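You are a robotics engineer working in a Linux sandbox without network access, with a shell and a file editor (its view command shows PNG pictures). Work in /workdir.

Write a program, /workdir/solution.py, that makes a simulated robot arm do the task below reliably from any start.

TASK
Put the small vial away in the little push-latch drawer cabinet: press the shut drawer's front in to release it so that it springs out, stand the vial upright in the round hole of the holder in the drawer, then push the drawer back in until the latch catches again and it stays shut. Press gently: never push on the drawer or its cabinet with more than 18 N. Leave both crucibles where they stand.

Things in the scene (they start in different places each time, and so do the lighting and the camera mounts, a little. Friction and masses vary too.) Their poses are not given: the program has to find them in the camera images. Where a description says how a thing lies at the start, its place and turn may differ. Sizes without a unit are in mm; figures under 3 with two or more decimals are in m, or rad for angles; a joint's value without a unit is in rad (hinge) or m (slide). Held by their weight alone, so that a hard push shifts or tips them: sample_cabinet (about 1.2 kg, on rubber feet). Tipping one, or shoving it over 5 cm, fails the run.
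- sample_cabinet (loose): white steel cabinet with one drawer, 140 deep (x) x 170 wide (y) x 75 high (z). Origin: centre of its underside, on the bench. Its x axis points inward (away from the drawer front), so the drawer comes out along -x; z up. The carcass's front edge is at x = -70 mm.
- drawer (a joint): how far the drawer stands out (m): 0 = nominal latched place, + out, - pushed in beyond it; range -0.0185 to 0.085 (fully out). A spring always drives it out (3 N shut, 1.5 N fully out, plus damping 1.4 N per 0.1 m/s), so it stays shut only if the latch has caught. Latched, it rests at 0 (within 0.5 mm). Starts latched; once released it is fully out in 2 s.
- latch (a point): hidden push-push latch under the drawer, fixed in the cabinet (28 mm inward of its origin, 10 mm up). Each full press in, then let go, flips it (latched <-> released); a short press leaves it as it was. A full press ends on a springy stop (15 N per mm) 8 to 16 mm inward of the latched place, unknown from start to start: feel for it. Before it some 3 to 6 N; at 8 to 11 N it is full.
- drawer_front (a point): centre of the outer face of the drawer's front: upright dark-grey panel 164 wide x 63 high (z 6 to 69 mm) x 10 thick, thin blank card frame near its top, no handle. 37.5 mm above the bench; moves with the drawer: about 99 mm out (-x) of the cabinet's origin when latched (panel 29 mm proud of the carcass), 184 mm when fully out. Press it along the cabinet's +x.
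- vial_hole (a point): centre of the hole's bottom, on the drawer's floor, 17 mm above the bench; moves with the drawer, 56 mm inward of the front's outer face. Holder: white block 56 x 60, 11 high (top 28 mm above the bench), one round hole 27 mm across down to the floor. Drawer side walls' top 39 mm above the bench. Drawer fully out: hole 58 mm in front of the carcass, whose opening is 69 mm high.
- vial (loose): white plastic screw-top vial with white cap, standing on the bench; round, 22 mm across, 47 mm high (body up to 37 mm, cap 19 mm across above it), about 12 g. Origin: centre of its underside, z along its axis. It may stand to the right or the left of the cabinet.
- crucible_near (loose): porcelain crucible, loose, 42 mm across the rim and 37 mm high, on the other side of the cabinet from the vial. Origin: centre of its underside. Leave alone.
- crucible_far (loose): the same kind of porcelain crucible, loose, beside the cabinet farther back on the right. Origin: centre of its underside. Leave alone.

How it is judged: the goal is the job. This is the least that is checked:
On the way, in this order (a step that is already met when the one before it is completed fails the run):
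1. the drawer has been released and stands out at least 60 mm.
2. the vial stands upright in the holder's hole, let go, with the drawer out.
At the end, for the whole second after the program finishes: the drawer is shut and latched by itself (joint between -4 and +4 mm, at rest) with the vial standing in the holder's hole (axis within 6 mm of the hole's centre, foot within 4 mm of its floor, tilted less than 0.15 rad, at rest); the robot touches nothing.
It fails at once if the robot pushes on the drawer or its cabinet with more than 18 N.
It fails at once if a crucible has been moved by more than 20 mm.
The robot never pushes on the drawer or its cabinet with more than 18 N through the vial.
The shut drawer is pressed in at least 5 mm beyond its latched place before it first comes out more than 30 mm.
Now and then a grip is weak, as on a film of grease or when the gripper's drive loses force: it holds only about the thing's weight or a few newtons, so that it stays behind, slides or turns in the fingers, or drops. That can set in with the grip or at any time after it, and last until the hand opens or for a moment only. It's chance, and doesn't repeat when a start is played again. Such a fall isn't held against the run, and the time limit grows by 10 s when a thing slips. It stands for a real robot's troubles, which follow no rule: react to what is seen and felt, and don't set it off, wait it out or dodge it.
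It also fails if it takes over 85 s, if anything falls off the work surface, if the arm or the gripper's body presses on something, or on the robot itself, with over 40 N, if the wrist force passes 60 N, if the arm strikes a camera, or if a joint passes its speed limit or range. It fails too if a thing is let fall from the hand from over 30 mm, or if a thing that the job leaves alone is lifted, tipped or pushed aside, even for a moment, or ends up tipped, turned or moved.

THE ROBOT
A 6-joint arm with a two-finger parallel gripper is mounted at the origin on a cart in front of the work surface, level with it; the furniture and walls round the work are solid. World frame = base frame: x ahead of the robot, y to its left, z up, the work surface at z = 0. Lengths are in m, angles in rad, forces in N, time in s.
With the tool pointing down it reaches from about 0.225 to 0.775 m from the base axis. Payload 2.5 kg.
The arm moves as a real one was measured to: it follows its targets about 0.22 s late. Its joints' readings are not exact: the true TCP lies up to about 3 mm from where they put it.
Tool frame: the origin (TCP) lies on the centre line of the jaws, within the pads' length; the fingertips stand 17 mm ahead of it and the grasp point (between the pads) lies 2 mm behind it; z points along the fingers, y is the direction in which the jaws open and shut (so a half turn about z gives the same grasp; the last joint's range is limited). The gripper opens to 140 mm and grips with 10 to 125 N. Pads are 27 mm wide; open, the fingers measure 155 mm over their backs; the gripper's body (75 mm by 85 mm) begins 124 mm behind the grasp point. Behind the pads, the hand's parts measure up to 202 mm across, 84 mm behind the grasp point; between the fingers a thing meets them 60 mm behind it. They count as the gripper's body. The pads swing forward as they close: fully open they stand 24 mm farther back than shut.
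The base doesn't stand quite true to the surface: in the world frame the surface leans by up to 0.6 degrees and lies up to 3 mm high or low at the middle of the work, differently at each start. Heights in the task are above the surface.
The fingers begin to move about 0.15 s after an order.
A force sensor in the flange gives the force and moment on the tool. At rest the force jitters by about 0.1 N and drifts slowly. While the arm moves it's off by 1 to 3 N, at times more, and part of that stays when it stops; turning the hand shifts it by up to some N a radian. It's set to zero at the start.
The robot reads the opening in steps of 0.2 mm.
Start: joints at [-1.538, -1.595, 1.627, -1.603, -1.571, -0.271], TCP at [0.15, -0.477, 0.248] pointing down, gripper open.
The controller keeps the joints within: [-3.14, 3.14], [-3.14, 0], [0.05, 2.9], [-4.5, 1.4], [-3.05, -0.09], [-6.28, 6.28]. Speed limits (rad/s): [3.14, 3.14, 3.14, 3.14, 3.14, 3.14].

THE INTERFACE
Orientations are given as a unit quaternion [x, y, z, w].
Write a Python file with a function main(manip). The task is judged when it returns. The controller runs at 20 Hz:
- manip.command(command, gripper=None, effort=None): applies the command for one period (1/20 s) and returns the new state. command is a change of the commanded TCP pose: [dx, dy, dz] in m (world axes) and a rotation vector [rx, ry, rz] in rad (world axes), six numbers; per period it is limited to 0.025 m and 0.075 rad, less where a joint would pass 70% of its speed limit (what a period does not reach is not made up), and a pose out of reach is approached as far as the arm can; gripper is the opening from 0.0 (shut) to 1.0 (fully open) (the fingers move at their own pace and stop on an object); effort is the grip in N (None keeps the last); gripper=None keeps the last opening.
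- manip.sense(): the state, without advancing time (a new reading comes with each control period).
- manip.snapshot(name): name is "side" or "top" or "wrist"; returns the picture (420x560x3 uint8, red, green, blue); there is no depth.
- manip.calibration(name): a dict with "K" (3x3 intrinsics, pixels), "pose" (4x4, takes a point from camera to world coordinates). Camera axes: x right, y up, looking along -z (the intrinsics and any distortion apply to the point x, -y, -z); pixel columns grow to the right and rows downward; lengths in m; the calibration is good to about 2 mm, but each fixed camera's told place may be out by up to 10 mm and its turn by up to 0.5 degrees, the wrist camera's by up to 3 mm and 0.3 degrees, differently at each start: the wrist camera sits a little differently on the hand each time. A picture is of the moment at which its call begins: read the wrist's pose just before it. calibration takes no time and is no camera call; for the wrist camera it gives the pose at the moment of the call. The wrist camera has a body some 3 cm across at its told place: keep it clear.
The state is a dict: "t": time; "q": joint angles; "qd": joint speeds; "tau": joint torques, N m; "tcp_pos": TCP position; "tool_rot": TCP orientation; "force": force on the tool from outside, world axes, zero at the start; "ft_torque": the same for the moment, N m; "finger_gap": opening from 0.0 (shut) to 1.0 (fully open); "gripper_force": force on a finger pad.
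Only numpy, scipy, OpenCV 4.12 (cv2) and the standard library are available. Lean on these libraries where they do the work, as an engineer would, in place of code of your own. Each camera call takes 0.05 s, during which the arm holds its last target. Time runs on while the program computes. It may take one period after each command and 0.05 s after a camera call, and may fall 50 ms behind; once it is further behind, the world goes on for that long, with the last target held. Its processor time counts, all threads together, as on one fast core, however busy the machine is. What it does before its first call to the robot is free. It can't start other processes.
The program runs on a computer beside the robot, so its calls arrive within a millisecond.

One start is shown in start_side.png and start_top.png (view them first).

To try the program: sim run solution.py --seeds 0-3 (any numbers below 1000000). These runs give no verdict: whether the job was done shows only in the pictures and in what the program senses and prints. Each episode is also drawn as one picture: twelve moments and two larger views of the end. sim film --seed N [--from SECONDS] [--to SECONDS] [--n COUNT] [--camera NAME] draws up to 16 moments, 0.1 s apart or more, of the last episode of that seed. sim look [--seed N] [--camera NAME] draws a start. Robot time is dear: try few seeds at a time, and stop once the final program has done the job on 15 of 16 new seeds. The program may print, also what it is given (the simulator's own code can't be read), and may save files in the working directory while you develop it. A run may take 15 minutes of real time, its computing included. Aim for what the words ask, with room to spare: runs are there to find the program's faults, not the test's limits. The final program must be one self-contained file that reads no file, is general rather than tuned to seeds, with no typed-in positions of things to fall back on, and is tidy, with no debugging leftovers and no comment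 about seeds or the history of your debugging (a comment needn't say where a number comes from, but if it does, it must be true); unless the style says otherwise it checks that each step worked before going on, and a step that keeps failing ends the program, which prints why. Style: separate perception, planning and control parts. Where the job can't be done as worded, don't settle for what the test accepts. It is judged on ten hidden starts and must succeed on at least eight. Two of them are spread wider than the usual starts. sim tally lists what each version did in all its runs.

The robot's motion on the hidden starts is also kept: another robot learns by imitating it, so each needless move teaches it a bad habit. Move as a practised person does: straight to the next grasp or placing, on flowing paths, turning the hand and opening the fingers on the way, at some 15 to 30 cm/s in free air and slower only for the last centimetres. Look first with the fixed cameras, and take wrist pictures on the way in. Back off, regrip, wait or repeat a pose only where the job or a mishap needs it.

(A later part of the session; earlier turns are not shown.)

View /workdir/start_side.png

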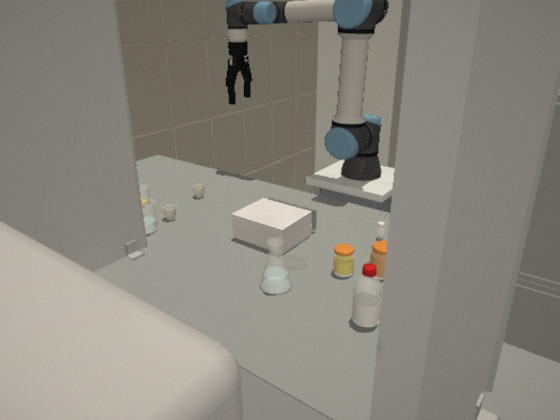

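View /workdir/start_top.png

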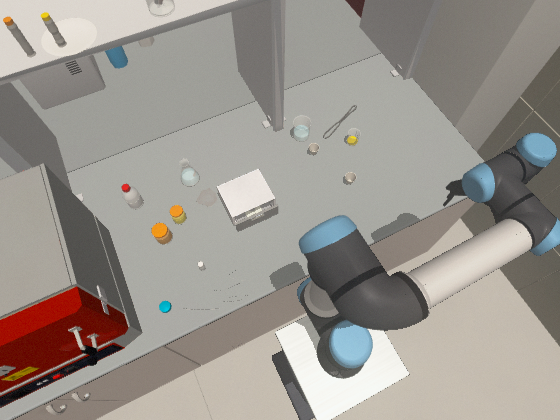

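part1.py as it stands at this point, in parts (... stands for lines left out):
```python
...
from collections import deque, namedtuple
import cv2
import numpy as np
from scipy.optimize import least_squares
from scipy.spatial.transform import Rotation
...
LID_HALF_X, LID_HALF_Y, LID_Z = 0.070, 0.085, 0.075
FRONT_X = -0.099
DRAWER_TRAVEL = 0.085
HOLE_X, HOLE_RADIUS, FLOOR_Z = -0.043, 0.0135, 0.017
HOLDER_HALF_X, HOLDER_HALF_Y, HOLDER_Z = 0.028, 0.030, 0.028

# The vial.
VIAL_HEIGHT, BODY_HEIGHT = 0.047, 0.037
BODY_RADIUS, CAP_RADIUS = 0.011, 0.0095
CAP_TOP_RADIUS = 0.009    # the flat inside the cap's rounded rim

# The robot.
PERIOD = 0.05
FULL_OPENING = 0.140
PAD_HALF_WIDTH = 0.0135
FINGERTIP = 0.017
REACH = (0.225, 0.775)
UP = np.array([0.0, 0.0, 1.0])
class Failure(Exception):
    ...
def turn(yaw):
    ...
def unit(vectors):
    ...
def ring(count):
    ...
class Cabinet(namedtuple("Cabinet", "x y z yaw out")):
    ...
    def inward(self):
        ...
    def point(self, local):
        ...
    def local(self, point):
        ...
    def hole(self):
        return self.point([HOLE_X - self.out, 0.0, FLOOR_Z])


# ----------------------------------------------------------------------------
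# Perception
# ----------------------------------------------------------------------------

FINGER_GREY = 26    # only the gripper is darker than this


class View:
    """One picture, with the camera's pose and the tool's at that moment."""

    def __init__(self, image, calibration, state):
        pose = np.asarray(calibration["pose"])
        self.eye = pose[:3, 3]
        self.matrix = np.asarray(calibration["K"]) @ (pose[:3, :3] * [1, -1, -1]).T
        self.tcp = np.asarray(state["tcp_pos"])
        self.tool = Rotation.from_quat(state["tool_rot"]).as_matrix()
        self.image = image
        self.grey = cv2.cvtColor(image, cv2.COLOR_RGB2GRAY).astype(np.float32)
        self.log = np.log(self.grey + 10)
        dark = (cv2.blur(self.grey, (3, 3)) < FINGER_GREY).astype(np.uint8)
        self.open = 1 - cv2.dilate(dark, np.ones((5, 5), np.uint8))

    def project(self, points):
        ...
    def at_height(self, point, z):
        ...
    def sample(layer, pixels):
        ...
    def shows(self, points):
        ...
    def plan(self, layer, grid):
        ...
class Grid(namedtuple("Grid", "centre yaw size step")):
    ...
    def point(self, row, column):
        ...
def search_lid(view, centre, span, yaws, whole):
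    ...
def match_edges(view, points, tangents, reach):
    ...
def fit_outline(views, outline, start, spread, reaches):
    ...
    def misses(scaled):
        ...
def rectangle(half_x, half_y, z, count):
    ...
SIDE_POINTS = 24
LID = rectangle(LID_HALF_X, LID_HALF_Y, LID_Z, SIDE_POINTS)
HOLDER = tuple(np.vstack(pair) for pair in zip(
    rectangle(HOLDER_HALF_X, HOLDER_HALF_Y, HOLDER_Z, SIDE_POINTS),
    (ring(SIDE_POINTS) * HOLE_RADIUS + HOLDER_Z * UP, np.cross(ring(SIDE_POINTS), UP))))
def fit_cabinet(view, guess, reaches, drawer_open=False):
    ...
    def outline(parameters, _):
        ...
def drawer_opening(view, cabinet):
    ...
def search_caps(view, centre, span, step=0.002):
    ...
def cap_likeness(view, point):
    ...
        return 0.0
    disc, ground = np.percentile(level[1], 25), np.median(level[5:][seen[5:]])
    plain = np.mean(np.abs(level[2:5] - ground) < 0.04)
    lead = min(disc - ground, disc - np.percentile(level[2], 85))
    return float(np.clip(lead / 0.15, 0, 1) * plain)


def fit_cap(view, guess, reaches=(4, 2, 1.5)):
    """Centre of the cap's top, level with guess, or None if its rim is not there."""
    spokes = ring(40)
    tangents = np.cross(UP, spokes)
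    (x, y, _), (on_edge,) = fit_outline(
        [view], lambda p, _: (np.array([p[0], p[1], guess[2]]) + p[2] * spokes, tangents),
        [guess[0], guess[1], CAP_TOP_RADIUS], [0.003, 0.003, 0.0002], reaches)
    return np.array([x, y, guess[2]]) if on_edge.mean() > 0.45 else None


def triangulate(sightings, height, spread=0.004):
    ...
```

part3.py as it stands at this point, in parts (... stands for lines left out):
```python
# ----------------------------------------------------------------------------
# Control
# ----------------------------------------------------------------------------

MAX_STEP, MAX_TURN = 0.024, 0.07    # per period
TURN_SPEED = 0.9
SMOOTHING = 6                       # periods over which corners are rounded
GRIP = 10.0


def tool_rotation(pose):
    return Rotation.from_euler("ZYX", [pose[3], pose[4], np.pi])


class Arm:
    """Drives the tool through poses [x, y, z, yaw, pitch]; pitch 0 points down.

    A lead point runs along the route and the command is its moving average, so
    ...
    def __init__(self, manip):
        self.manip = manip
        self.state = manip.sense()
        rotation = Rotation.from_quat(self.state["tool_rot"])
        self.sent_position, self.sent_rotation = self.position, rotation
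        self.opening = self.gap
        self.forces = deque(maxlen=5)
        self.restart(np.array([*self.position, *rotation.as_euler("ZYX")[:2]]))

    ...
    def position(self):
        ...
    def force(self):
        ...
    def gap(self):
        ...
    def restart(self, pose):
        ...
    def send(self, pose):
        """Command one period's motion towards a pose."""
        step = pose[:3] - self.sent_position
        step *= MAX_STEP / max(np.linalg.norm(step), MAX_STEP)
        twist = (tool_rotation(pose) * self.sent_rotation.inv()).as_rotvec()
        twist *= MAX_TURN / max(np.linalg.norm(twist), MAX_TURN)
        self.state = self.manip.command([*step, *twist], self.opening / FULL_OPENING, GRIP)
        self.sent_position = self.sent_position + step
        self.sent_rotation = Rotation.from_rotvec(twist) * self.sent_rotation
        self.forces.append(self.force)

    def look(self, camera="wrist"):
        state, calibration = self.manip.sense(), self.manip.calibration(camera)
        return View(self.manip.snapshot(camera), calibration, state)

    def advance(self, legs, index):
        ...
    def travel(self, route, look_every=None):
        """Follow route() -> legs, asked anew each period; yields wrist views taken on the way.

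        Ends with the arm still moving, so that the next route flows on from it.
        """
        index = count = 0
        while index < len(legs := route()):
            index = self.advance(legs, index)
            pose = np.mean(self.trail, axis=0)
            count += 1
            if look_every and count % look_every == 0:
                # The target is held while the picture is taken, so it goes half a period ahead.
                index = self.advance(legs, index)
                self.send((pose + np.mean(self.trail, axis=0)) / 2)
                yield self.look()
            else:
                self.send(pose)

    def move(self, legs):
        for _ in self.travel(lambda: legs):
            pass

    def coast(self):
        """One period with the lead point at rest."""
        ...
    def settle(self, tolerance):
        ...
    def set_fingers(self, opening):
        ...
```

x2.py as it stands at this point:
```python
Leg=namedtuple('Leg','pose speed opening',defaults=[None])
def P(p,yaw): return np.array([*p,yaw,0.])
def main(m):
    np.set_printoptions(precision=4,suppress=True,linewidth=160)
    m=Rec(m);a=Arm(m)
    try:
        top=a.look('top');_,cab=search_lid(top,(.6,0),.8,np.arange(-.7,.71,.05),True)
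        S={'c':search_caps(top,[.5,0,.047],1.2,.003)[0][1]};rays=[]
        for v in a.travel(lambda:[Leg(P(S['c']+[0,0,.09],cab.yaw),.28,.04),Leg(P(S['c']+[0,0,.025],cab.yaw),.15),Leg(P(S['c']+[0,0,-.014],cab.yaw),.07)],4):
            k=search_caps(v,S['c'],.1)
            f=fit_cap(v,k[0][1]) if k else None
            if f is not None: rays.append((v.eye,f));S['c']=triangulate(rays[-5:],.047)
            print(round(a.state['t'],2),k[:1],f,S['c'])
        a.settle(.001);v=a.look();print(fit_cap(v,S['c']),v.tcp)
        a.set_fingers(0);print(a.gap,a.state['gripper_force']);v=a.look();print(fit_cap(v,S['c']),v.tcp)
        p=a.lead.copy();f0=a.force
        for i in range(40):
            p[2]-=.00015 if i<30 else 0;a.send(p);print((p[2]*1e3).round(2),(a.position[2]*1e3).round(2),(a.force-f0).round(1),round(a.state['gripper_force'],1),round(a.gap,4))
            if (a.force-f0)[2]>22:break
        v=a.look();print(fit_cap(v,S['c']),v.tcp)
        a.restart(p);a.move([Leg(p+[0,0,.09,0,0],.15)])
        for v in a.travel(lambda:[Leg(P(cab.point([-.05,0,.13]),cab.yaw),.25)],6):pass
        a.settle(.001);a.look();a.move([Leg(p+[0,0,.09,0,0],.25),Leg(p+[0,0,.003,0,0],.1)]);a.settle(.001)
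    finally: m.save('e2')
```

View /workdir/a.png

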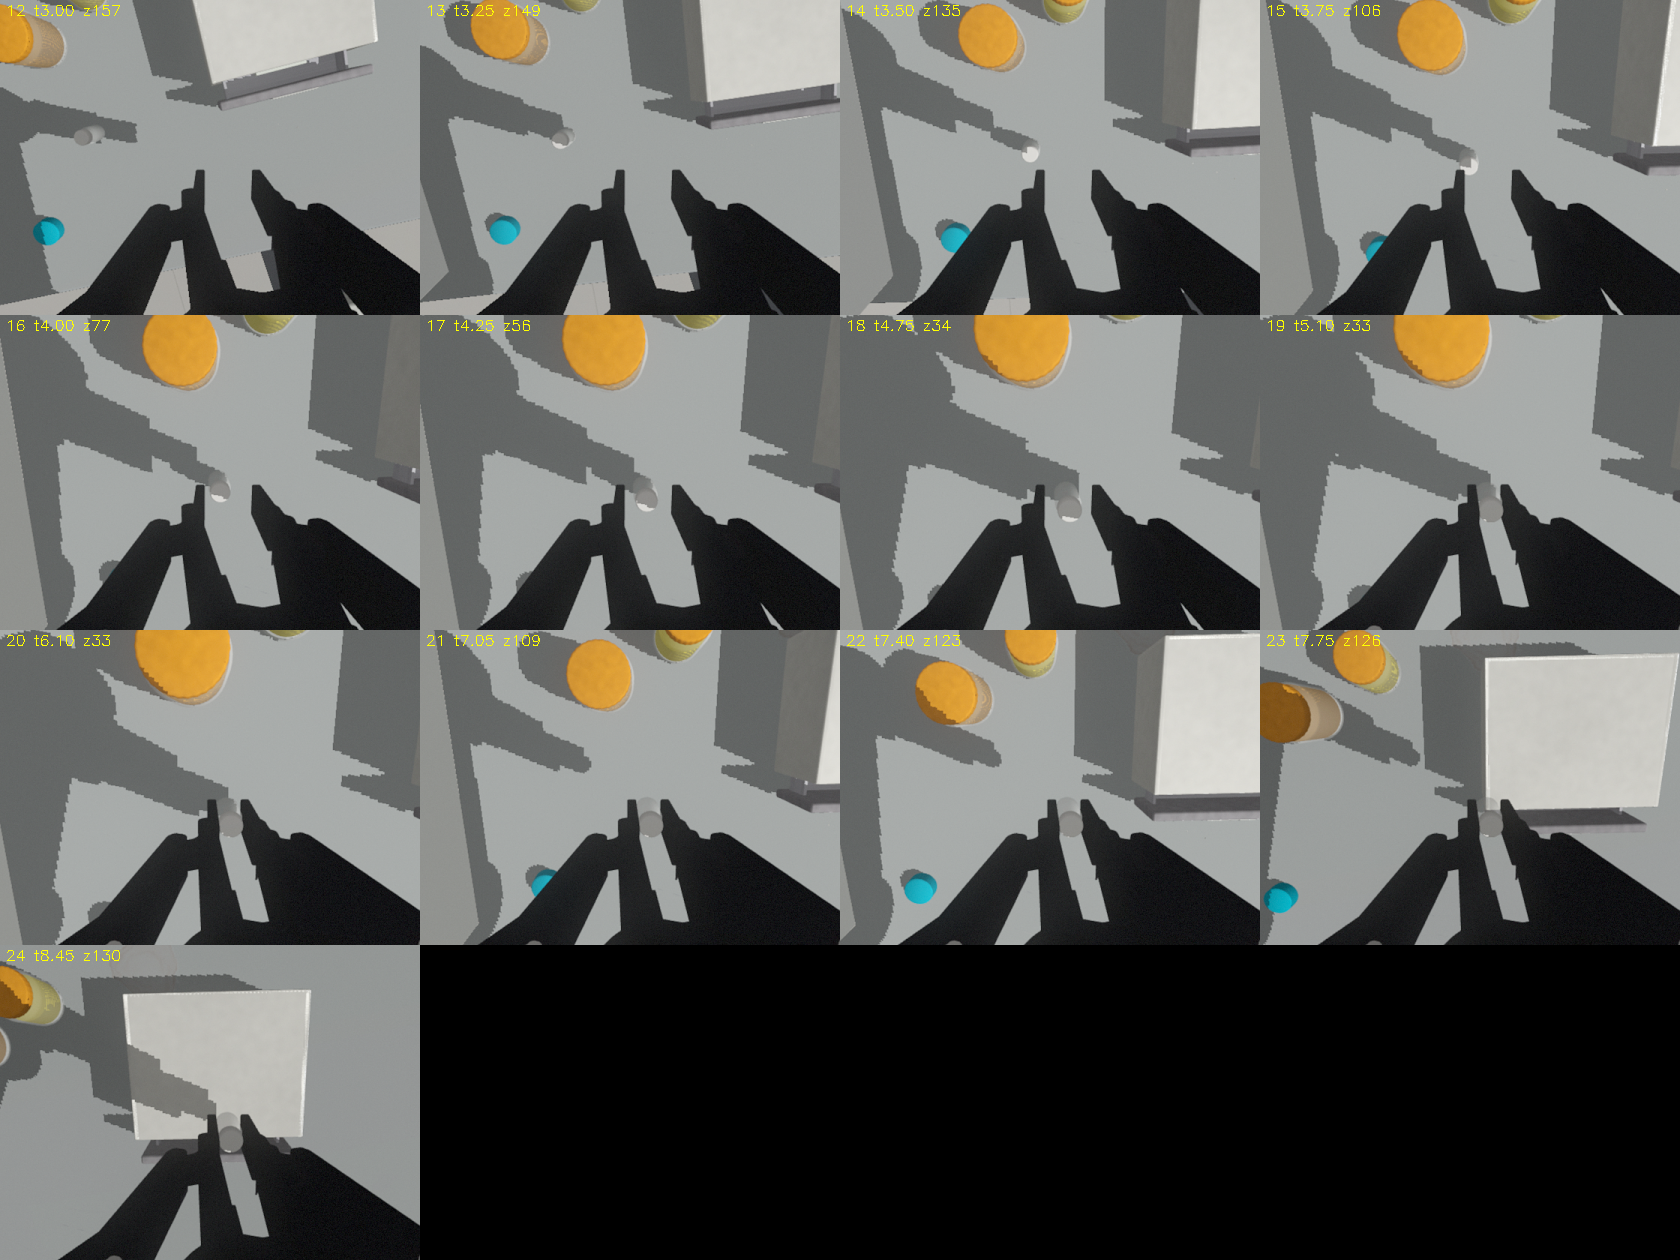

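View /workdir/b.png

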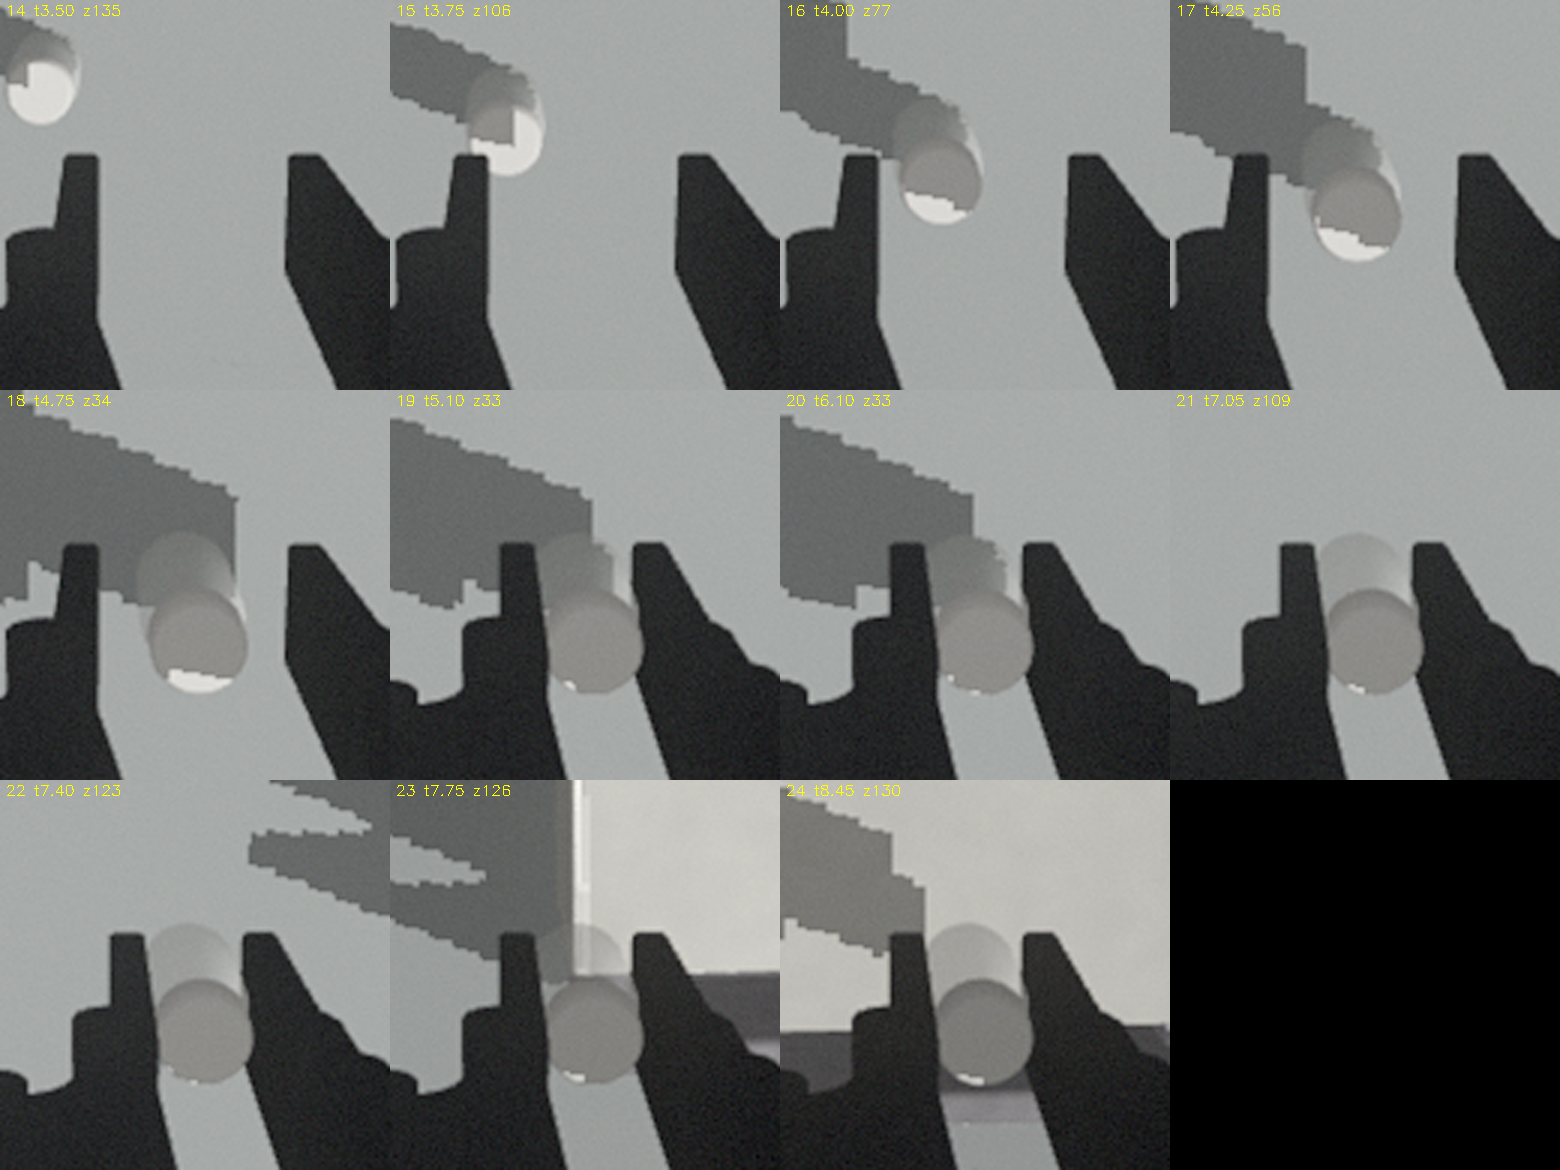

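```bash
cd /workdir; python3 - <<'E'
s=open('part1.py').read()
s=s.replace('''FINGER_GREY = 26    # only the gripper is darker than this


class View:
    """One picture, with the camera's pose and the tool's at that moment."""

    def __init__(self, image, calibration, state):''','''class View:
    """One picture, with the camera's pose and the tool's at that moment."""

    def __init__(self, image, calibration, state, on_wrist):''')
s=s.replace('''        dark = (cv2.blur(self.grey, (3, 3)) < FINGER_GREY).astype(np.uint8)
        self.open = 1 - cv2.dilate(dark, np.ones((5, 5), np.uint8))
''','''        self.open = np.ones(image.shape[:2], np.uint8)
        if on_wrist:
            # The black fingers are the darkest thing in every wrist picture.
            finger_grey = 1.4 * np.percentile(self.grey[::4, ::4], 5) + 10
            self.open[cv2.blur(self.grey, (3, 3)) < finger_grey] = 0
            self.open = cv2.erode(self.open, np.ones((5, 5), np.uint8))
''')
a=s.index('def fit_cap(');
s=s[:a]+'''def rim_map(view, centre, span):
    """How much of a cap's round rim, lit or shaded, surrounds each point of a level grid."""
    step = 0.0005
    grid = Grid(np.asarray(centre, float), 0.0, 2 * round((span / 2 + CAP_RADIUS) / step) + 7, step)
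    plan = cv2.GaussianBlur(np.log(view.plan(view.image, grid) + np.float32(10)), (0, 0), 1.0)
    gx, gy = cv2.Sobel(plan, -1, 0, 1, scale=0.125), cv2.Sobel(plan, -1, 1, 0, scale=0.125)
    weight = view.plan(view.open, grid) / ((gx * gx + gy * gy).sum(axis=2) + 3 * 0.008 ** 2)
    cosine, sine = (gx * gx - gy * gy).sum(axis=2) * weight, (2 * gx * gy).sum(axis=2) * weight
    half = round(CAP_RADIUS / step) + 3
    x, y = np.mgrid[-half:half + 1, -half:half + 1] * step
    band = np.exp(-0.5 * ((np.hypot(x, y) - CAP_TOP_RADIUS) / 0.0005) ** 2)
    angle = 2 * np.arctan2(y, x)
    score = sum(cv2.filter2D(layer, -1, band * wave / band.sum())
                for layer, wave in ((cosine, np.cos(angle)), (sine, np.sin(angle))))
    score = score[half:-half, half:-half]
    return score, grid._replace(size=len(score))


def track_cap(view, guess, doubt):
    """Centre of the cap's top, level with guess and within about doubt of it; or None."""
    if not view.shows(guess)[0]:
        return None
    score, grid = rim_map(view, guess, 2 * doubt)
    offsets = (np.indices(score.shape) - (grid.size - 1) / 2) * grid.step
    peak = np.unravel_index((score - 0.1 * (offsets ** 2).sum(axis=0) / doubt ** 2).argmax(), score.shape)
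    if score[peak] < 0.3:
        return None
    near = np.hypot(*(np.indices(score.shape) - np.reshape(peak, (2, 1, 1)))) < 3.5
    weights = np.maximum(score - 0.85 * score[peak], 0) * near
    return grid.point(*(np.indices(score.shape) * weights).sum(axis=(1, 2)) / weights.sum())


def triangulate(sightings, height):
    """The point near a given height where lines of sight, each (eye, point on it), meet."""
    eyes, points = np.array(sightings).transpose(1, 0, 2)
    rays, noise = unit(points - eyes), 0.006 * ((points - eyes) ** 2).sum(axis=1, keepdims=True)

    def misses(point):
        return np.append(np.cross(point - eyes, rays) / noise, (point[2] - height) / 0.003)

    return least_squares(misses, np.median(points[-3:], axis=0), loss="cauchy", x_scale=0.001).x


def clutter(views, points, around):
    """For points in space, 0 if some view sees bare bench through them, up to 1 if none does."""
    cost = np.ones(len(points))
    for view in views:
        samples = view.project(around * [1, 1, 0] + np.linspace(0.03, 0.10, 5)[:, None, None] * ring(16))
        colours = view.sample(view.image, samples)[view.sample(view.open, samples) > 0].astype(float)
        if len(colours) < 20:
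            continue
        bench = colours[np.argsort(colours.sum(axis=1))[len(colours) * 2 // 3]]
        pixels = view.project(points) + 1.5 * ring(4)[:, None, :2]
        ratio = np.log((view.sample(view.image, pixels) + 10.0) / (bench + 10))
        bare = (np.abs(ratio) < 0.08).all(axis=(0, 2))
        shade = (np.ptp(ratio, axis=(0, 2)) < 0.08) & (np.abs(ratio.mean(axis=(0, 2)) + 0.35) < 0.35)
        cost = np.minimum(cost, np.where(bare, 0.0, np.where(shade, 0.3, 1.0)))
    return cost
'''
open('part1.py','w').write(s)
s=open('part3.py').read()
s=s.replace("calibration, state)",'calibration, state, camera == "wrist")')
open('part3.py','w').write(s)
E
cat > t2.py <<'E'
import pickle,glob,time
from part1 import *
np.set_printoptions(precision=4,suppress=True,linewidth=160)
L,I,N=pickle.load(open('d/e2_610076.pkl','rb'))
g=np.array([.4955,.3285,.047]);S=[];W=[]
for k,i in enumerate(I):
    if k<10: continue
    v=View(*i[1:],True);t=time.time()
    if k>19: g=v.tcp+v.tool@held
    p=track_cap(v,g,.025 if len(S)<2 else .01)
    if p is not None and k<19: S.append((v.eye,p));g=triangulate(S,.047)
    if k==19: held=(p-v.tcp)@v.tool
    print(k,p,g,round(rim_map(v,g,.02)[0].max(),2),p is not None and (p-v.tcp)@v.tool,round(time.time()-t,3))
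    u=v.project(g).astype(int);im=cv2.resize(cv2.getRectSubPix(i[1],(65,65),tuple(map(float,u))),None,fx=6,fy=6,interpolation=cv2.INTER_CUBIC)
    if p is not None:
        for q in (v.project(p+ring(24)*.009)-u+32.5)*6: cv2.circle(im,tuple(q.astype(int)),1,(255,0,0),-1)
    W.append(im)
while len(W)%5:W.append(W[0]*0)
cv2.imwrite('a.png',np.vstack([np.hstack(W[i:i+5]) for i in range(0,len(W),5)])[...,::-1])
E
python3 t2.py
```

View /workdir/a.png

```text
10 None [0.4955 0.3285 0.047 ] 0.12 False 0.008
11 [0.4988 0.3435 0.047 ] [0.4988 0.3435 0.047 ] 0.89 [ 0.0154 -0.2374  0.1189] 0.012
12 [0.4989 0.343  0.047 ] [0.4988 0.343  0.0474] 0.8 [ 0.0266 -0.1658  0.1103] 0.017
13 [0.4995 0.3421 0.0474] [0.4991 0.3422 0.0481] 0.72 [ 0.0243 -0.0946  0.1012] 0.01
14 [0.5    0.3419 0.0481] [0.4994 0.3421 0.0481] 0.86 [ 0.0117 -0.0362  0.0872] 0.01
15 [0.5005 0.3419 0.0481] [0.4997 0.342  0.048 ] 0.6 [ 0.0055 -0.0153  0.0579] 0.008
16 [0.5007 0.3423 0.048 ] [0.4998 0.3422 0.047 ] 0.72 [ 0.0023 -0.0054  0.029 ] 0.011
17 [0.5004 0.342  0.047 ] [0.5    0.3421 0.0466] 0.72 [ 0.0008 -0.0007  0.0095] 0.013
18 [0.5003 0.3422 0.0466] [0.4999 0.3421 0.0459] 0.73 [ 0.0006 -0.0002 -0.0126] 0.012
19 [0.5003 0.3417 0.0459] [0.4999 0.3421 0.0459] 0.54 [ 0.0004  0.0004 -0.0128] 0.008
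20 [0.5015 0.342  0.0455] [0.5013 0.3421 0.0455] 0.53 [ 0.0006  0.0004 -0.0128] 0.008
21 [0.5024 0.3323 0.1214] [0.5024 0.3322 0.1214] 0.6 [ 0.0004  0.0003 -0.0128] 0.007
22 [0.5156 0.2648 0.1354] [0.5154 0.2648 0.1354] 0.68 [ 0.0006  0.0003 -0.0128] 0.007
23 [0.5318 0.1795 0.1392] [0.5315 0.1799 0.1392] 0.62 [ 0.0007  0.0008 -0.0128] 0.007
24 [0.5476 0.0879 0.1427] [0.5478 0.0881 0.1427] 0.84 [ 0.0002  0.0006 -0.0128] 0.007
```

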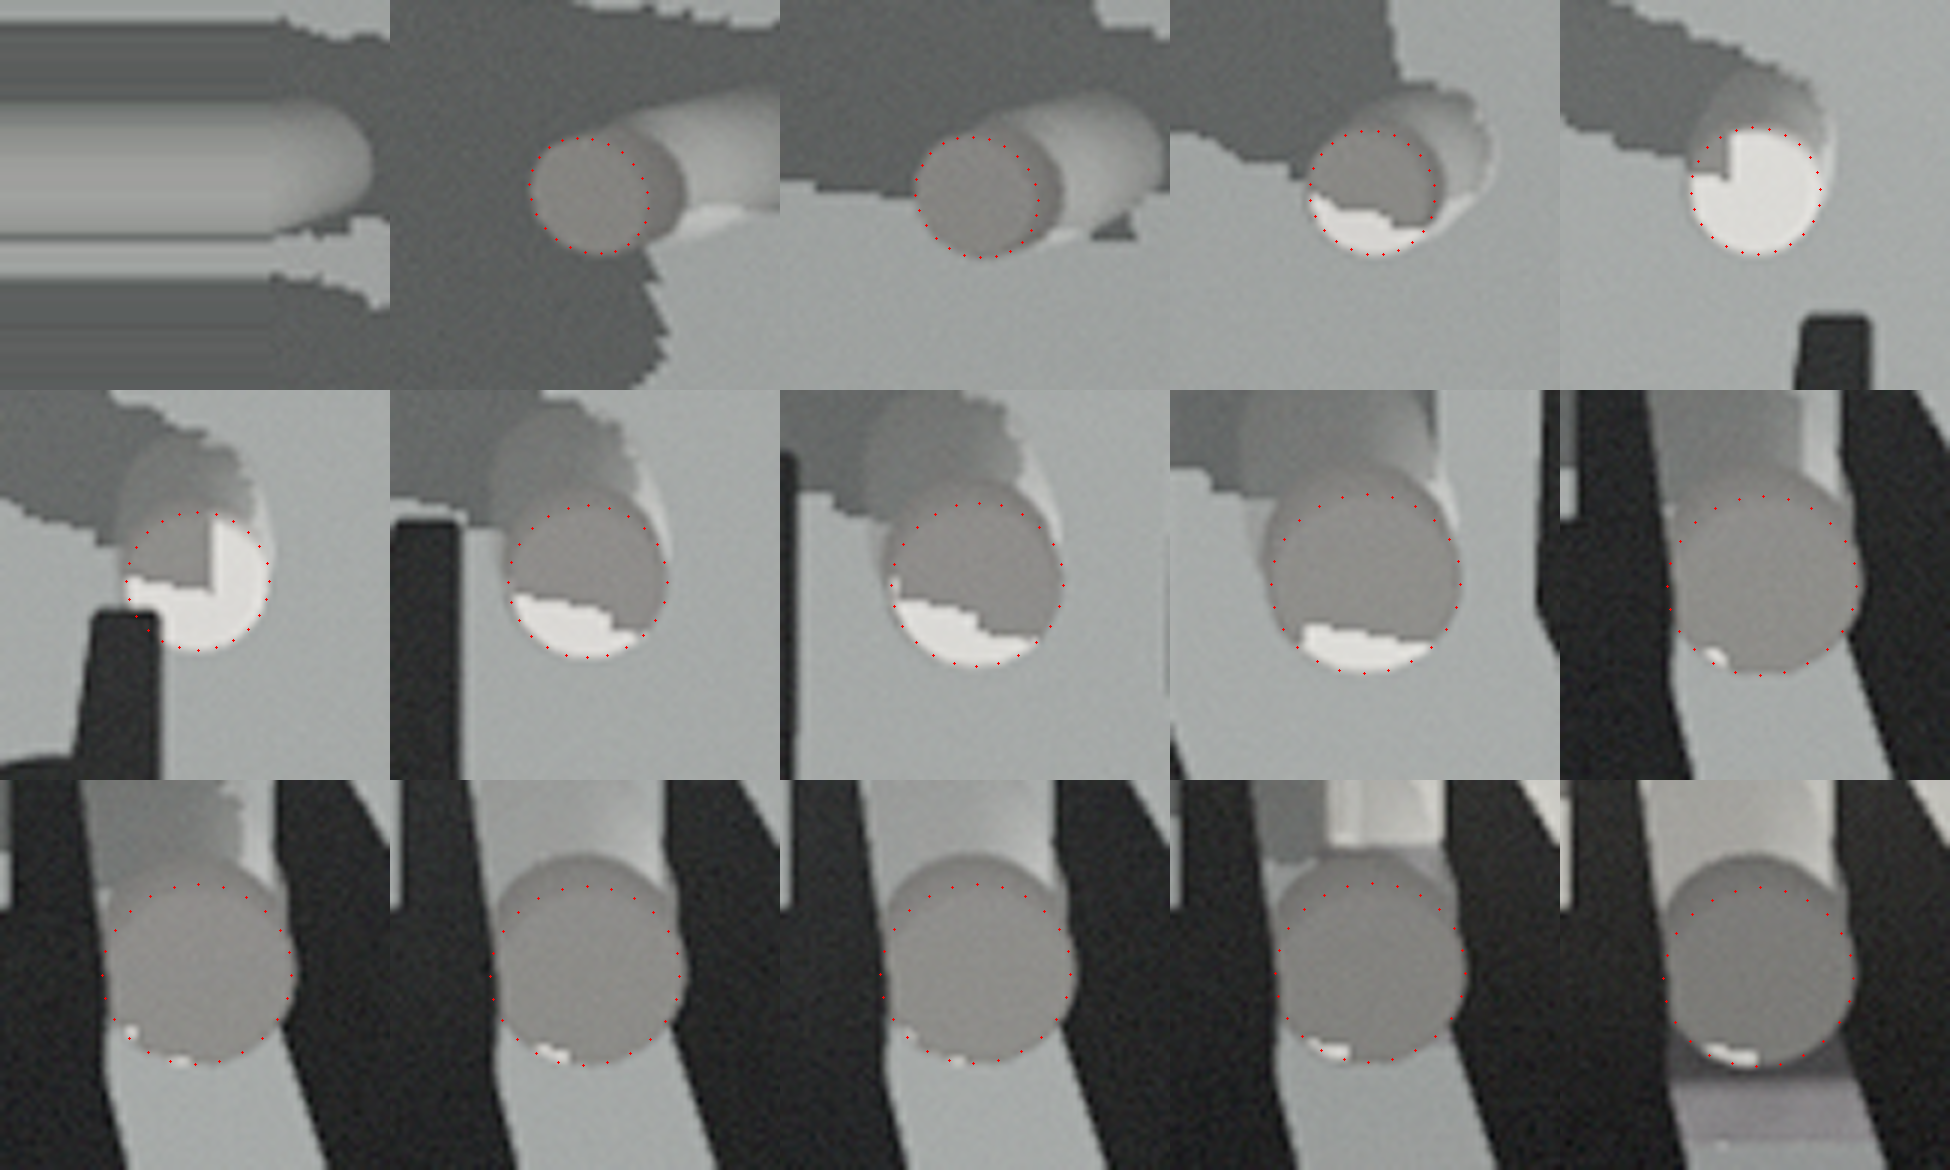

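```bash
cd /workdir; python3 - <<'E'
s=open('part1.py').read()
a=s.index("    x, y = np.mgrid[-half");b=s.index("    score = score[half:-half")
s=s[:a]+'''    x, y = np.mgrid[-half:half + 1, -half:half + 1] * step
    band = np.exp(-0.5 * ((np.hypot(x, y) - CAP_TOP_RADIUS) / 0.0005) ** 2)
    kernel = band * np.exp(2j * np.arctan2(y, x))
    # On the side towards the camera the cap's lower edge shows as well.
    dx, dy, _ = view.at_height(grid.centre - CAP_SIDE * UP, grid.centre[2]) - grid.centre
    x, y = x - dx, y - dy
    lower = np.exp(-0.5 * ((np.hypot(x, y) - CAP_TOP_RADIUS) / 0.0005) ** 2) * (x * dx + y * dy > 0)
    kernel = (kernel + 0.7 * lower * np.exp(2j * np.arctan2(y, x))) / (band.sum() + 0.7 * lower.sum())
    score = cv2.filter2D(cosine, -1, kernel.real.copy()) + cv2.filter2D(sine, -1, kernel.imag.copy())
'''+s[b:]
s=s.replace("2 * round((span / 2 + CAP_RADIUS) / step) + 7, step)","2 * (round(span / 2 / step) + half) + 1, step)")
s=s.replace("    half = round(CAP_RADIUS / step) + 3\n","").replace("    step = 0.0005\n","    step, half = 0.0005, 32\n")
s=s.replace("CAP_TOP_RADIUS = 0.009    # the flat inside the cap's rounded rim","CAP_TOP_RADIUS, CAP_SIDE = 0.009, 0.008    # between the cap's rounded edges")
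s=s.replace("0.006 * ((points - eyes) ** 2).sum(axis=1, keepdims=True)","0.003 * np.linalg.norm(points - eyes, axis=1, keepdims=True)")
s+='''

def likeliest_cap(sightings):
    """Of (score, point) sightings, the place that most of them support, or None."""
    if not sightings:
        return None
    scores, points = (np.array(column) for column in zip(*sightings))
    together = np.linalg.norm(points[:, None] - points, axis=2) < 0.025
    best = (together @ scores ** 2).argmax()
    weights = together[best] * scores ** 2
    return weights @ points / weights.sum() if weights.sum() > 0.3 ** 2 else None
'''
open('part1.py','w').write(s)
s=open('part3.py').read()
s=s.replace("GRIP = 10.0\n",'''GRIP = 10.0
BUMP = 10.0                         # a sudden force that no free move should meet
ARM_STIFFNESS = 12000.0             # N/m between the commanded and the measured place
STOP_STIFFNESS = 5000.0             # N/m between the commanded place and the latch's stop
''')
s=s.replace("self.forces = deque(maxlen=5)","self.history = deque([(self.position, self.force)] * 7, maxlen=100)")
s=s.replace("self.forces.append(self.force)","self.history.append((self.position, self.force))")
s=s.replace('''            count += 1
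''','''            count += 1
            self.check_for_bump()
''')
s=s.replace('''    def move(self, legs):''','''    def check_for_bump(self):
        place, force = self.history[-7]
        jump = self.force - force
        if np.linalg.norm(jump) > BUMP and jump @ (self.position - place) < 0:
            self.recoil(unit(jump) * 0.015)
            raise Failure("the hand met something it did not expect")

    def recoil(self, offset):
        """Turn back at once, to a place offset from where the tool is."""
        self.restart(np.array([*(self.position + offset), *self.lead[3:]]))
        self.send(self.lead)

    def force_before(self, place, direction):
        """The sensor's offset: what it read in the last free stretch before a place."""
        places, forces = (np.array(column) for column in zip(*self.history))
        free = np.flatnonzero((place - places) @ direction > 0.004)
        return np.median(forces[free[-5:]], axis=0) if len(free) else forces[0]

    def move(self, legs):''')
s+='''
    def press(self, direction, offset, full, limit):
        """Feel on along a level direction until the force is full or the tool reaches limit.

        The command never leads the tool by more than would give just over the
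        full force, so the arm's lag cannot drive it past. Returns the force.
        """
        for _ in range(SMOOTHING - 1):
            self.coast()
            if (offset - self.force) @ direction > 7.0:
                break
        pose = np.array([*self.sent_position, *self.lead[3:]])
        firm_from = None
        for _ in range(160):
            load = self.force - offset
            push, depth = -load @ direction, self.position @ direction
            if push > 7.5 and firm_from is None:
                firm_from = depth
            sliding = firm_from is not None and depth - firm_from > 0.0025
            if push > full or np.linalg.norm(load) > 14.5 or sliding or depth > limit @ direction:
                break
            lead = push / ARM_STIFFNESS + (full + 1.2 - push) / STOP_STIFFNESS
            pose[:3] += direction * (depth + lead - pose[:3] @ direction)
            pose[2] += 2e-5 * load[2]    # yield to the pads' friction
            self.send(pose)
        self.restart(pose)
        return push

    def lower(self, depth, speed=0.008, touch=2.5):
        """Creep down by up to depth; returns the tool's height at first touch, or None."""
        offset = np.median([force for _, force in self.history][-3:], axis=0)
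        pose = np.array([*self.sent_position, *self.lead[3:]])
        bottom = self.position[2] - depth
        while self.position[2] > bottom and pose[2] > bottom - 0.004:
            pose[2] -= speed * PERIOD
            self.send(pose)
            load = self.force - offset
            if load[2] > touch or np.linalg.norm(load) > 6.0:
                height = self.position[2]
                self.recoil(0.002 * UP)
                self.restart(np.array([*pose[:2], height + 0.0003, *pose[3:]]))
                self.coast()
                return height
        self.restart(pose)
        return None
'''
open('part3.py','w').write(s)
E
cat > part2.py <<'E'


# ----------------------------------------------------------------------------
# Planning
# ----------------------------------------------------------------------------

FAST, MEDIUM, SLOW = 0.27, 0.15, 0.06
SHUT, AJAR = 0.0, 0.040                 # finger openings
PRESS_HEIGHT = 0.052                    # of the TCP, above the bench
CLEAR_HEIGHT = 0.122                    # the same; the fingertips pass over everything low
CARRY_HEIGHT = 0.090                    # of the vial's foot
GRASP_DEPTH = 0.013                     # of the TCP below the cap's top

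Leg = namedtuple("Leg", "pose speed opening", defaults=[None])


def pose_at(position, yaw, pitch=0.0):
    return np.array([*position, yaw, pitch])


def at_level(position, z):
    return np.array([position[0], position[1], z])


def touch_point(cabinet, out):
    """Where the TCP is when the fingers' edge touches the front of a drawer that far out."""
    return cabinet.point([FRONT_X - out - PAD_HALF_WIDTH, 0.0, PRESS_HEIGHT])


def route_to_front(cabinet):
    """Over to the drawer's front, wherever it stands, and down before it."""
    touch = touch_point(cabinet, cabinet.out)
    above = at_level(touch - 0.028 * cabinet.inward, cabinet.z + CLEAR_HEIGHT)
    return [Leg(pose_at(above, cabinet.yaw), FAST, SHUT),
            Leg(pose_at(touch - 0.018 * cabinet.inward, cabinet.yaw), MEDIUM)]


def route_pushing(cabinet, depth):
    """Meet the drawer's front softly and push it to depth beyond its latched place."""
    legs = [Leg(pose_at(touch_point(cabinet, out), cabinet.yaw), speed) for out, speed in
            ((cabinet.out - 0.003, 0.035), (0.006 - depth, 0.10), (-depth, 0.035))]
    return legs if cabinet.out > 0.02 else legs[-1:]


def route_withdrawing(cabinet, opening):
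    """Back and up from the front, to where the camera looks into an open drawer."""
    back = touch_point(cabinet, 0.035) + 0.004 * UP
    vantage = at_level(touch_point(cabinet, 0.080), cabinet.z + CLEAR_HEIGHT)
    return [Leg(pose_at(back, cabinet.yaw), 0.10), Leg(pose_at(vantage, cabinet.yaw), MEDIUM, opening)]


def route_to_grasp(cap, yaw, level):
    """Over to a standing vial and down round it."""
    return [Leg(pose_at(at_level(cap, level + CLEAR_HEIGHT), yaw), FAST, AJAR),
            Leg(pose_at(cap + 0.025 * UP, yaw), MEDIUM),
            Leg(pose_at(cap - GRASP_DEPTH * UP, yaw), 0.08)]


def route_carrying(start, start_yaw, foot, yaw, held, level):
    """Lift the vial, whose cap is at held in the tool's frame, and bring its foot to a place."""
    to_tool = VIAL_HEIGHT * UP - tool_rotation(pose_at(foot, yaw)).apply(held)
    top = level + CARRY_HEIGHT + to_tool[2]
    return [Leg(pose_at(at_level(start, top), start_yaw), 0.18),
            Leg(pose_at(at_level(foot + to_tool, top), yaw), FAST),
            Leg(pose_at(foot + to_tool + 0.015 * UP, yaw), 0.12),
            Leg(pose_at(foot + to_tool, yaw), SLOW)]


def hand_outline():
    """Points just outside the hand at a grasp, as (x, y, height above the bench), and their weights."""
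    levels = [(0.018, 0.018, 0.034, 3.0), (0.035, 0.018, 0.036, 3.0), (0.060, 0.020, 0.045, 2.0),
              (0.085, 0.022, 0.060, 1.0), (0.125, 0.030, 0.085, 0.5), (0.165, 0.030, 0.085, 0.5)]
    rows = [(u * half_x, side * half_y, z, weight) for z, half_x, half_y, weight in levels
            for side in (-1, 1) for u in (-1, 0, 1)]
    return np.array(rows)[:, :3], np.array(rows)[:, 3]


def choose_grasp_yaw(views, cap, natural, planned):
    """The turn of the hand that keeps it clear of the vial's neighbours, with the least turning."""
    points, weights = hand_outline()
    yaws = natural + np.linspace(-1.5, 1.5, 21)
    placed = np.vstack([points @ turn(yaw).T + cap - VIAL_HEIGHT * UP for yaw in yaws])
    cost = clutter(views, placed, cap).reshape(len(yaws), -1) @ weights
    cost += 4.0 * np.abs(yaws - natural) + 3.0 * (np.abs(yaws - planned) > 0.08)
    return yaws[cost.argmin()]


def route_sweeping(position, level):
    """Along an arc across the work, to the far side, with the camera facing outwards."""
    radius, side = np.mean(REACH) - 0.02, 1.0 if position[1] < 0.1 else -1.0
    bearings = np.linspace(np.arctan2(position[1], position[0]), 0.65 * side, 6)[1:]
    return [Leg(pose_at(turn(bearing) @ [radius, 0.0, level + 0.24], bearing / 2), FAST)
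            for bearing in bearings]
E
cat > part4.py <<'E'


# ----------------------------------------------------------------------------
# The job
# ----------------------------------------------------------------------------

TRIES = 3


class Job:
    """The steps of the task, each checked before the next begins."""

    def __init__(self, manip):
        self.arm = Arm(manip)
        self.cabinet = None
        self.cabinet_sightings = 0    # by the wrist camera
        self.stop_depth = None        # of the latch's stop, once felt
        self.cap_sightings = []       # (score, point) wherever something like the cap showed
        self.cap_views = []           # (view, point) for the same
        self.held = None              # the cap's top in the tool's frame

    def run(self):
        self.survey()
        self.open_drawer()
        for _ in range(TRIES + 1):
            if self.pick_vial() and self.place_vial():
                break
        else:
            raise Failure("the vial could not be stood in the holder")
        self.shut_drawer()

    # -- looking --

    def survey(self):
        """Find the cabinet roughly, and the vial if it shows, with the fixed cameras."""
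        middle = np.array([np.mean(REACH), 0.0, VIAL_HEIGHT])
        top, side = self.arm.look("top"), self.arm.look("side")
        yaws = np.arange(-0.75, 0.76, 0.05)
        score, self.cabinet = search_lid(top, middle, 0.9, yaws, whole=True)
        if score < 0.6:
            score, self.cabinet = max((score, self.cabinet), search_lid(side, middle, 0.9, yaws, whole=True),
                                      key=lambda match: match[0])
        if score < 0.2:
            raise Failure("neither fixed camera shows the cabinet")
        self.note_caps(top, middle, 1.3, step=0.003)
        self.note_caps(side, middle, 1.3, step=0.003, trust=0.5)

    def note_caps(self, view, centre=None, span=0.7, step=0.002, trust=1.0):
        centre = at_level(view.eye, VIAL_HEIGHT) if centre is None else centre
        for score, point in search_caps(view, centre, span, step):
            x, y, _ = self.cabinet.local(point)
            on_cabinet = FRONT_X - self.cabinet.out - 0.01 < x < LID_HALF_X and abs(y) < LID_HALF_Y + 0.005
            if REACH[0] < np.hypot(*point[:2]) < REACH[1] and not on_cabinet:
                self.cap_sightings.append((trust * score, point))
                self.cap_views.append((view, point))

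    def locate_cabinet(self, view):
        """Bring the cabinet's pose up to date from a wrist view, if that shows it."""
        cabinet = self.cabinet
        if self.cabinet_sightings < 2:
            score, found = search_lid(view, cabinet, 0.3, cabinet.yaw + np.arange(-0.2, 0.21, 0.04), whole=False)
            if score < 0.3:
                return
            cabinet = found._replace(z=cabinet.z, out=cabinet.out)
        fitted = fit_cabinet(view, cabinet, (7, 3, 2), drawer_open=cabinet.out > 0.06)
        if fitted is not None:
            agrees = np.linalg.norm(np.subtract(fitted[:2], self.cabinet[:2])) < 0.006
            self.cabinet_sightings = self.cabinet_sightings + 1 if agrees else 1
            self.cabinet = fitted

    def sees_drawer_open(self, view):
        cabinet = fit_cabinet(view, self.cabinet, (7, 3, 2)) or self.cabinet
        out = drawer_opening(view, cabinet)
        is_open = out is not None and out > 0.06
        self.cabinet = cabinet._replace(out=DRAWER_TRAVEL if is_open else 0.0)
        return is_open

    # -- the drawer --

    def go_to_front(self):
        """Come down before the drawer's front, but only once the wrist camera has found it."""
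        for _ in range(TRIES):
            for view in self.arm.travel(
                    lambda: route_to_front(self.cabinet)[:2 if self.cabinet_sightings else 1], look_every=5):
                self.locate_cabinet(view)
                if self.stop_depth is None:
                    self.note_caps(view)
            if self.arm.lead[2] < self.cabinet.z + PRESS_HEIGHT + 0.01:
                return
            self.arm.settle(0.005)
            self.locate_cabinet(self.arm.look())
        raise Failure("the wrist camera does not find the cabinet")

    def press_drawer(self, attempt, opening):
        """Push the drawer in to the latch's stop and withdraw."""
        self.go_to_front()
        arm, cabinet = self.arm, self.cabinet
        arm.move(route_pushing(cabinet, 0.003 if self.stop_depth is None else self.stop_depth - 0.004))
        offset = arm.force_before(touch_point(cabinet, cabinet.out), cabinet.inward)
        push = arm.press(cabinet.inward, offset, 10.0 + attempt, touch_point(cabinet, -0.023))
        depth = (arm.position - touch_point(cabinet, 0.0)) @ cabinet.inward
        self.stop_depth = min(depth, 0.016) if push > 7.5 else 0.007
        arm.move(route_withdrawing(cabinet, opening))

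    def open_drawer(self):
        for attempt in range(TRIES):
            self.press_drawer(attempt, AJAR)
            for _ in range(6):
                self.arm.coast()
                self.arm.coast()
                if self.sees_drawer_open(self.arm.look()):
                    return
        raise Failure("the drawer does not spring out")

    def shut_drawer(self):
        for attempt in range(TRIES):
            self.press_drawer(attempt, SHUT)
            self.arm.settle(0.002)
            if not self.sees_drawer_open(self.arm.look()):
                return
        raise Failure("the latch does not catch")

    # -- the vial --

    def find_vial(self):
        """The cap's rough place, sweeping the bench with the wrist camera if it has not shown yet."""
        for _ in range(2):
            if likeliest_cap(self.cap_sightings) is None:
                legs = route_sweeping(self.arm.position, self.cabinet.z)
                for view in self.arm.travel(lambda: legs, look_every=5):
                    self.note_caps(view)
                    if likeliest_cap(self.cap_sightings) is not None:
                        break
        cap = likeliest_cap(self.cap_sightings)
        if cap is None:
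            raise Failure("the vial is nowhere to be seen")
        return cap

    def pick_vial(self):
        """Grasp the standing vial; False if it was not there or is not held."""
        arm, level = self.arm, self.cabinet.z
        cap = self.find_vial()
        views = [view for view, point in self.cap_views if np.linalg.norm(point - cap) < 0.025]
        yaw = choose_grasp_yaw(views, cap, self.cabinet.yaw, self.cabinet.yaw)
        sightings = []
        for _ in range(2):
            for view in arm.travel(lambda: route_to_grasp(cap, yaw, level)[:3 if len(sightings) > 1 else 1],
                                   look_every=4):
                seen = track_cap(view, cap, 0.028 if len(sightings) < 2 else 0.008)
                if seen is not None:
                    sightings.append((view.eye, seen))
                    cap = triangulate(sightings, level + VIAL_HEIGHT)
                    views.append(view)
                    if np.linalg.norm((view.tcp - cap)[:2]) > 0.08:
                        yaw = choose_grasp_yaw(views, cap, self.cabinet.yaw, yaw)
            if len(sightings) > 1:
                break
        arm.move(route_to_grasp(cap, yaw, level)[2:])
        arm.settle(0.006)
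        arm.set_fingers(SHUT)
        view = arm.look()
        seen = track_cap(view, cap, 0.006)
        self.held = ((cap if seen is None else seen) - view.tcp) @ view.tool
        return self.holding()

    def holding(self):
        return 0.014 < self.arm.gap < 0.026

    def place_vial(self):
        arm = self.arm
        start, start_yaw = arm.lead[:3].copy(), arm.lead[3]
        rim = (HOLDER_Z - FLOOR_Z + 0.004) * UP
        for view in arm.travel(lambda: route_carrying(start, start_yaw, self.cabinet.hole + rim, self.cabinet.yaw,
                                                      self.held, self.cabinet.z), look_every=5):
            if np.linalg.norm((view.tcp - self.cabinet.hole)[:2]) < 0.12:
                self.locate_cabinet(view)
        arm.settle(0.001)
        z0 = arm.position[2]
        height = arm.lower(0.020)
        print("touch", height and z0 - height, "expected", rim[2], "held", self.held, self.cabinet)
        arm.set_fingers(AJAR)
        arm.move([Leg(pose_at(at_level(arm.lead, self.cabinet.z + CLEAR_HEIGHT), self.cabinet.yaw), MEDIUM)])
        return True


def main(manip):
    try:
        Job(manip).run()
    except Failure as failure:
        print(f"Stopped: {failure}")
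E
cat > dev.py <<'E'

_main=main
def main(m):
    np.set_printoptions(precision=4,suppress=True,linewidth=170)
    m=Rec(m)
    def wrap(cls,n,fmt=None):
        f=getattr(cls,n,None)
        if f is None: return
        def g(self,*a,**k):
            t=m.sense()['t'];r=f(self,*a,**k)
            print('%5.2f-%5.2f %s'%(t,m.sense()['t'],n),r if r is not None else '',fmt(self) if fmt else '');return r
        setattr(cls,n,g)
    cab=lambda s:(np.array(s.cabinet),s.cabinet_sightings)
    wrap(Job,'survey',cab);wrap(Job,'go_to_front',cab);wrap(Job,'press_drawer',lambda s:round(s.stop_depth,4));wrap(Job,'find_vial')
    wrap(Job,'pick_vial',lambda s:(s.held,s.arm.lead,round(s.arm.gap,4)))
    for n in ('open_drawer','place_vial','shut_drawer','stand_up_vial','put_back','insert_vial','vial_in_hole'):wrap(Job,n)
    wrap(Arm,'press',lambda s:(s.force-s.history[-12][1]).round(1));wrap(Arm,'lower')
    try: _main(m)
    except Exception: _tb.print_exc(file=__import__('sys').stdout)
    finally: m.save('r')
E
cat > b.sh <<'E'
cat part1.py part2.py part3.py part4.py > solution.py; cat solution.py rec.py dev.py > t.py
E
sh b.sh; sim run t.py --seeds 0-3
```

```text
seed 0: ran (37.26 s, 0.06 s of it while the program computed)
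  peaks (forces smoothed over 0.04 s; joint_speed as a share of its limit): {'wrist_N': 9.65, 'joint_speed': 0.24}
  printed:
     0.00- 0.10 survey  (array([ 0.6706,  0.0519,  0.    , -0.25  ,  0.    ]), 0)
     0.10- 3.85 go_to_front  (array([ 0.6642,  0.0581,  0.0034, -0.2812,  0.    ]), 3)
     4.45-12.70 press 8.584892592135294 [ 0.   0.2 -0. ]
     0.10-13.80 press_drawer  0.016
     0.10-14.40 open_drawer  
    14.40-14.40 find_vial [ 0.443  -0.2822  0.047 ] 
    14.40-17.40 pick_vial True (array([-0.0003,  0.0008, -0.0123]), array([ 0.4423, -0.2852,  0.0364, -0.2821,  0.    ]), 0.0206)
    20.50-22.55 lower 0.056478221859255134 
    touch 0.014665292175577022 expected 0.015 held [-0.0003  0.0008 -0.0123] Cabinet(x=np.float64(0.664040060402608), y=np.float64(0.05826721113182062), z=np.float64(0.0035468479454128198), yaw=np.float64(-0.2822714066326436), out=np.float64(0.08582771884016685))
    17.40-23.40 place_vial True 
    23.40-24.30 go_to_front  (array([ 0.6639,  0.0588,  0.004 , -0.2816,  0.0857]), 7)
    26.00-34.25 press 8.721925645435272 [-0.2 -0.1 -0. ]
    23.40-35.35 press_drawer  0.016
    23.40-35.90 shut_drawer  
    d/r_582930.pkl
seed 1: ran (36.78 s, 0.07 s of it while the program computed)
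  peaks (forces smoothed over 0.04 s; joint_speed as a share of its limit): {'wrist_N': 9.55, 'joint_speed': 0.27}
  printed:
     0.00- 0.17 survey  (array([0.5558, 0.1149, 0.    , 0.25  , 0.    ]), 0)
     0.17- 3.67 go_to_front  (array([ 0.567 ,  0.1056, -0.0001,  0.2819,  0.    ]), 3)
     4.28-12.53 press 8.871390796748504 [ 0.2 -0.2  0.2]
     0.17-13.57 press_drawer  0.0119
     0.17-14.18 open_drawer  
    14.18-14.18 find_vial [0.434 0.462 0.047] 
    14.18-17.18 pick_vial True (array([ 0.0011, -0.0017, -0.0124]), array([0.4372, 0.4541, 0.0349, 0.2784, 0.    ]), 0.0206)
    20.23-22.23 lower 0.052841649747793866 
    touch 0.014347474399059625 expected 0.015 held [ 0.0011 -0.0017 -0.0124] Cabinet(x=np.float64(0.5671001200138853), y=np.float64(0.10537816541995253), z=np.float64(-0.00038307217979163333), yaw=np.float64(0.2780526482262148), out=np.float64(0.08604768512783799))
    17.18-23.07 place_vial True 
    23.07-23.98 go_to_front  (array([0.5667, 0.1058, 0.0012, 0.2788, 0.0857]), 7)
    25.62-33.88 press 8.952109566344612 [-0.2 -0.3  0.1]
    23.07-34.92 press_drawer  0.013
    23.07-35.48 shut_drawer  
    d/r_568777.pkl
seed 2: ran (24.6 s)
  peaks (forces smoothed over 0.04 s; joint_speed as a share of its limit): {'wrist_N': 18.91, 'joint_speed': 0.44}
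  printed:
     0.00- 0.10 survey  (array([ 0.6076,  0.0688,  0.    , -0.3   ,  0.    ]), 0)
     0.10- 3.80 go_to_front  (array([ 0.5989,  0.0703, -0.001 , -0.2383,  0.    ]), 3)
     4.45-12.70 press 9.232009692843304 [ 0.1 -0.4 -0.1]
     0.10-13.75 press_drawer  0.0148
     0.10-14.35 open_drawer  
    14.35-14.35 find_vial [0.5   0.42  0.047] 
    14.35-17.15 pick_vial True (array([ 0.0004,  0.0009, -0.0123]), array([ 0.487 ,  0.4207,  0.0353, -0.84  ,  0.    ]), 0.0206)
    19.95-22.55 lower  
    touch None expected 0.015 held [ 0.0004  0.0009 -0.0123] Cabinet(x=np.float64(0.5988277384334819), y=np.float64(0.06996793816988683), z=np.float64(-0.000634922035829957), yaw=np.float64(-0.23809960076581027), out=np.float64(0.08594856312475375))
    Stopped: the hand met something it did not expect
    d/r_601861.pkl
seed 3: ran (35.4 s, 0.05 s of it while the program computed)
  peaks (forces smoothed over 0.04 s; joint_speed as a share of its limit): {'wrist_N': 9.76, 'joint_speed': 0.26}
  printed:
     0.00- 0.10 survey  (array([ 0.6   , -0.1477,  0.    ,  0.05  ,  0.    ]), 0)
     0.10- 2.40 go_to_front  (array([ 0.6029, -0.1388, -0.0021,  0.0593,  0.    ]), 2)
     3.00-11.25 press 9.567948291437942 [-0.3  0.2 -0.1]
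     0.10-12.25 press_drawer  0.0087
     0.10-12.85 open_drawer  
    12.85-12.85 find_vial [ 0.5977 -0.3921  0.047 ] 
    12.85-15.45 pick_vial True (array([-0.    ,  0.0003, -0.0123]), array([ 0.5994, -0.3849,  0.0329,  0.055 ,  0.    ]), 0.0206)
    18.10-20.75 lower  
    touch None expected 0.015 held [-0.      0.0003 -0.0123] Cabinet(x=np.float64(0.6025352382663793), y=np.float64(-0.13930789089623719), z=np.float64(-0.0012110248925099867), yaw=np.float64(0.05606087146188743), out=np.float64(0.0832150256699213))
    15.45-21.70 place_vial True 
    21.70-22.60 go_to_front  (array([ 0.6019, -0.1389, -0.0014,  0.0573,  0.0848]), 7)
    24.20-32.45 press 9.590836457621283 [ 0.2 -0.3 -0. ]
    21.70-33.50 press_drawer  0.0106
    21.70-34.05 shut_drawer  
    d/r_590017.pkl
seed 0 drawn, picture: /workdir/pics/film_14_0.png
seed 1 drawn, picture: /workdir/pics/film_14_1.png
seed 2 drawn, picture: /workdir/pics/film_14_2.png
seed 3 drawn, picture: /workdir/pics/film_14_3.png
4 run
```

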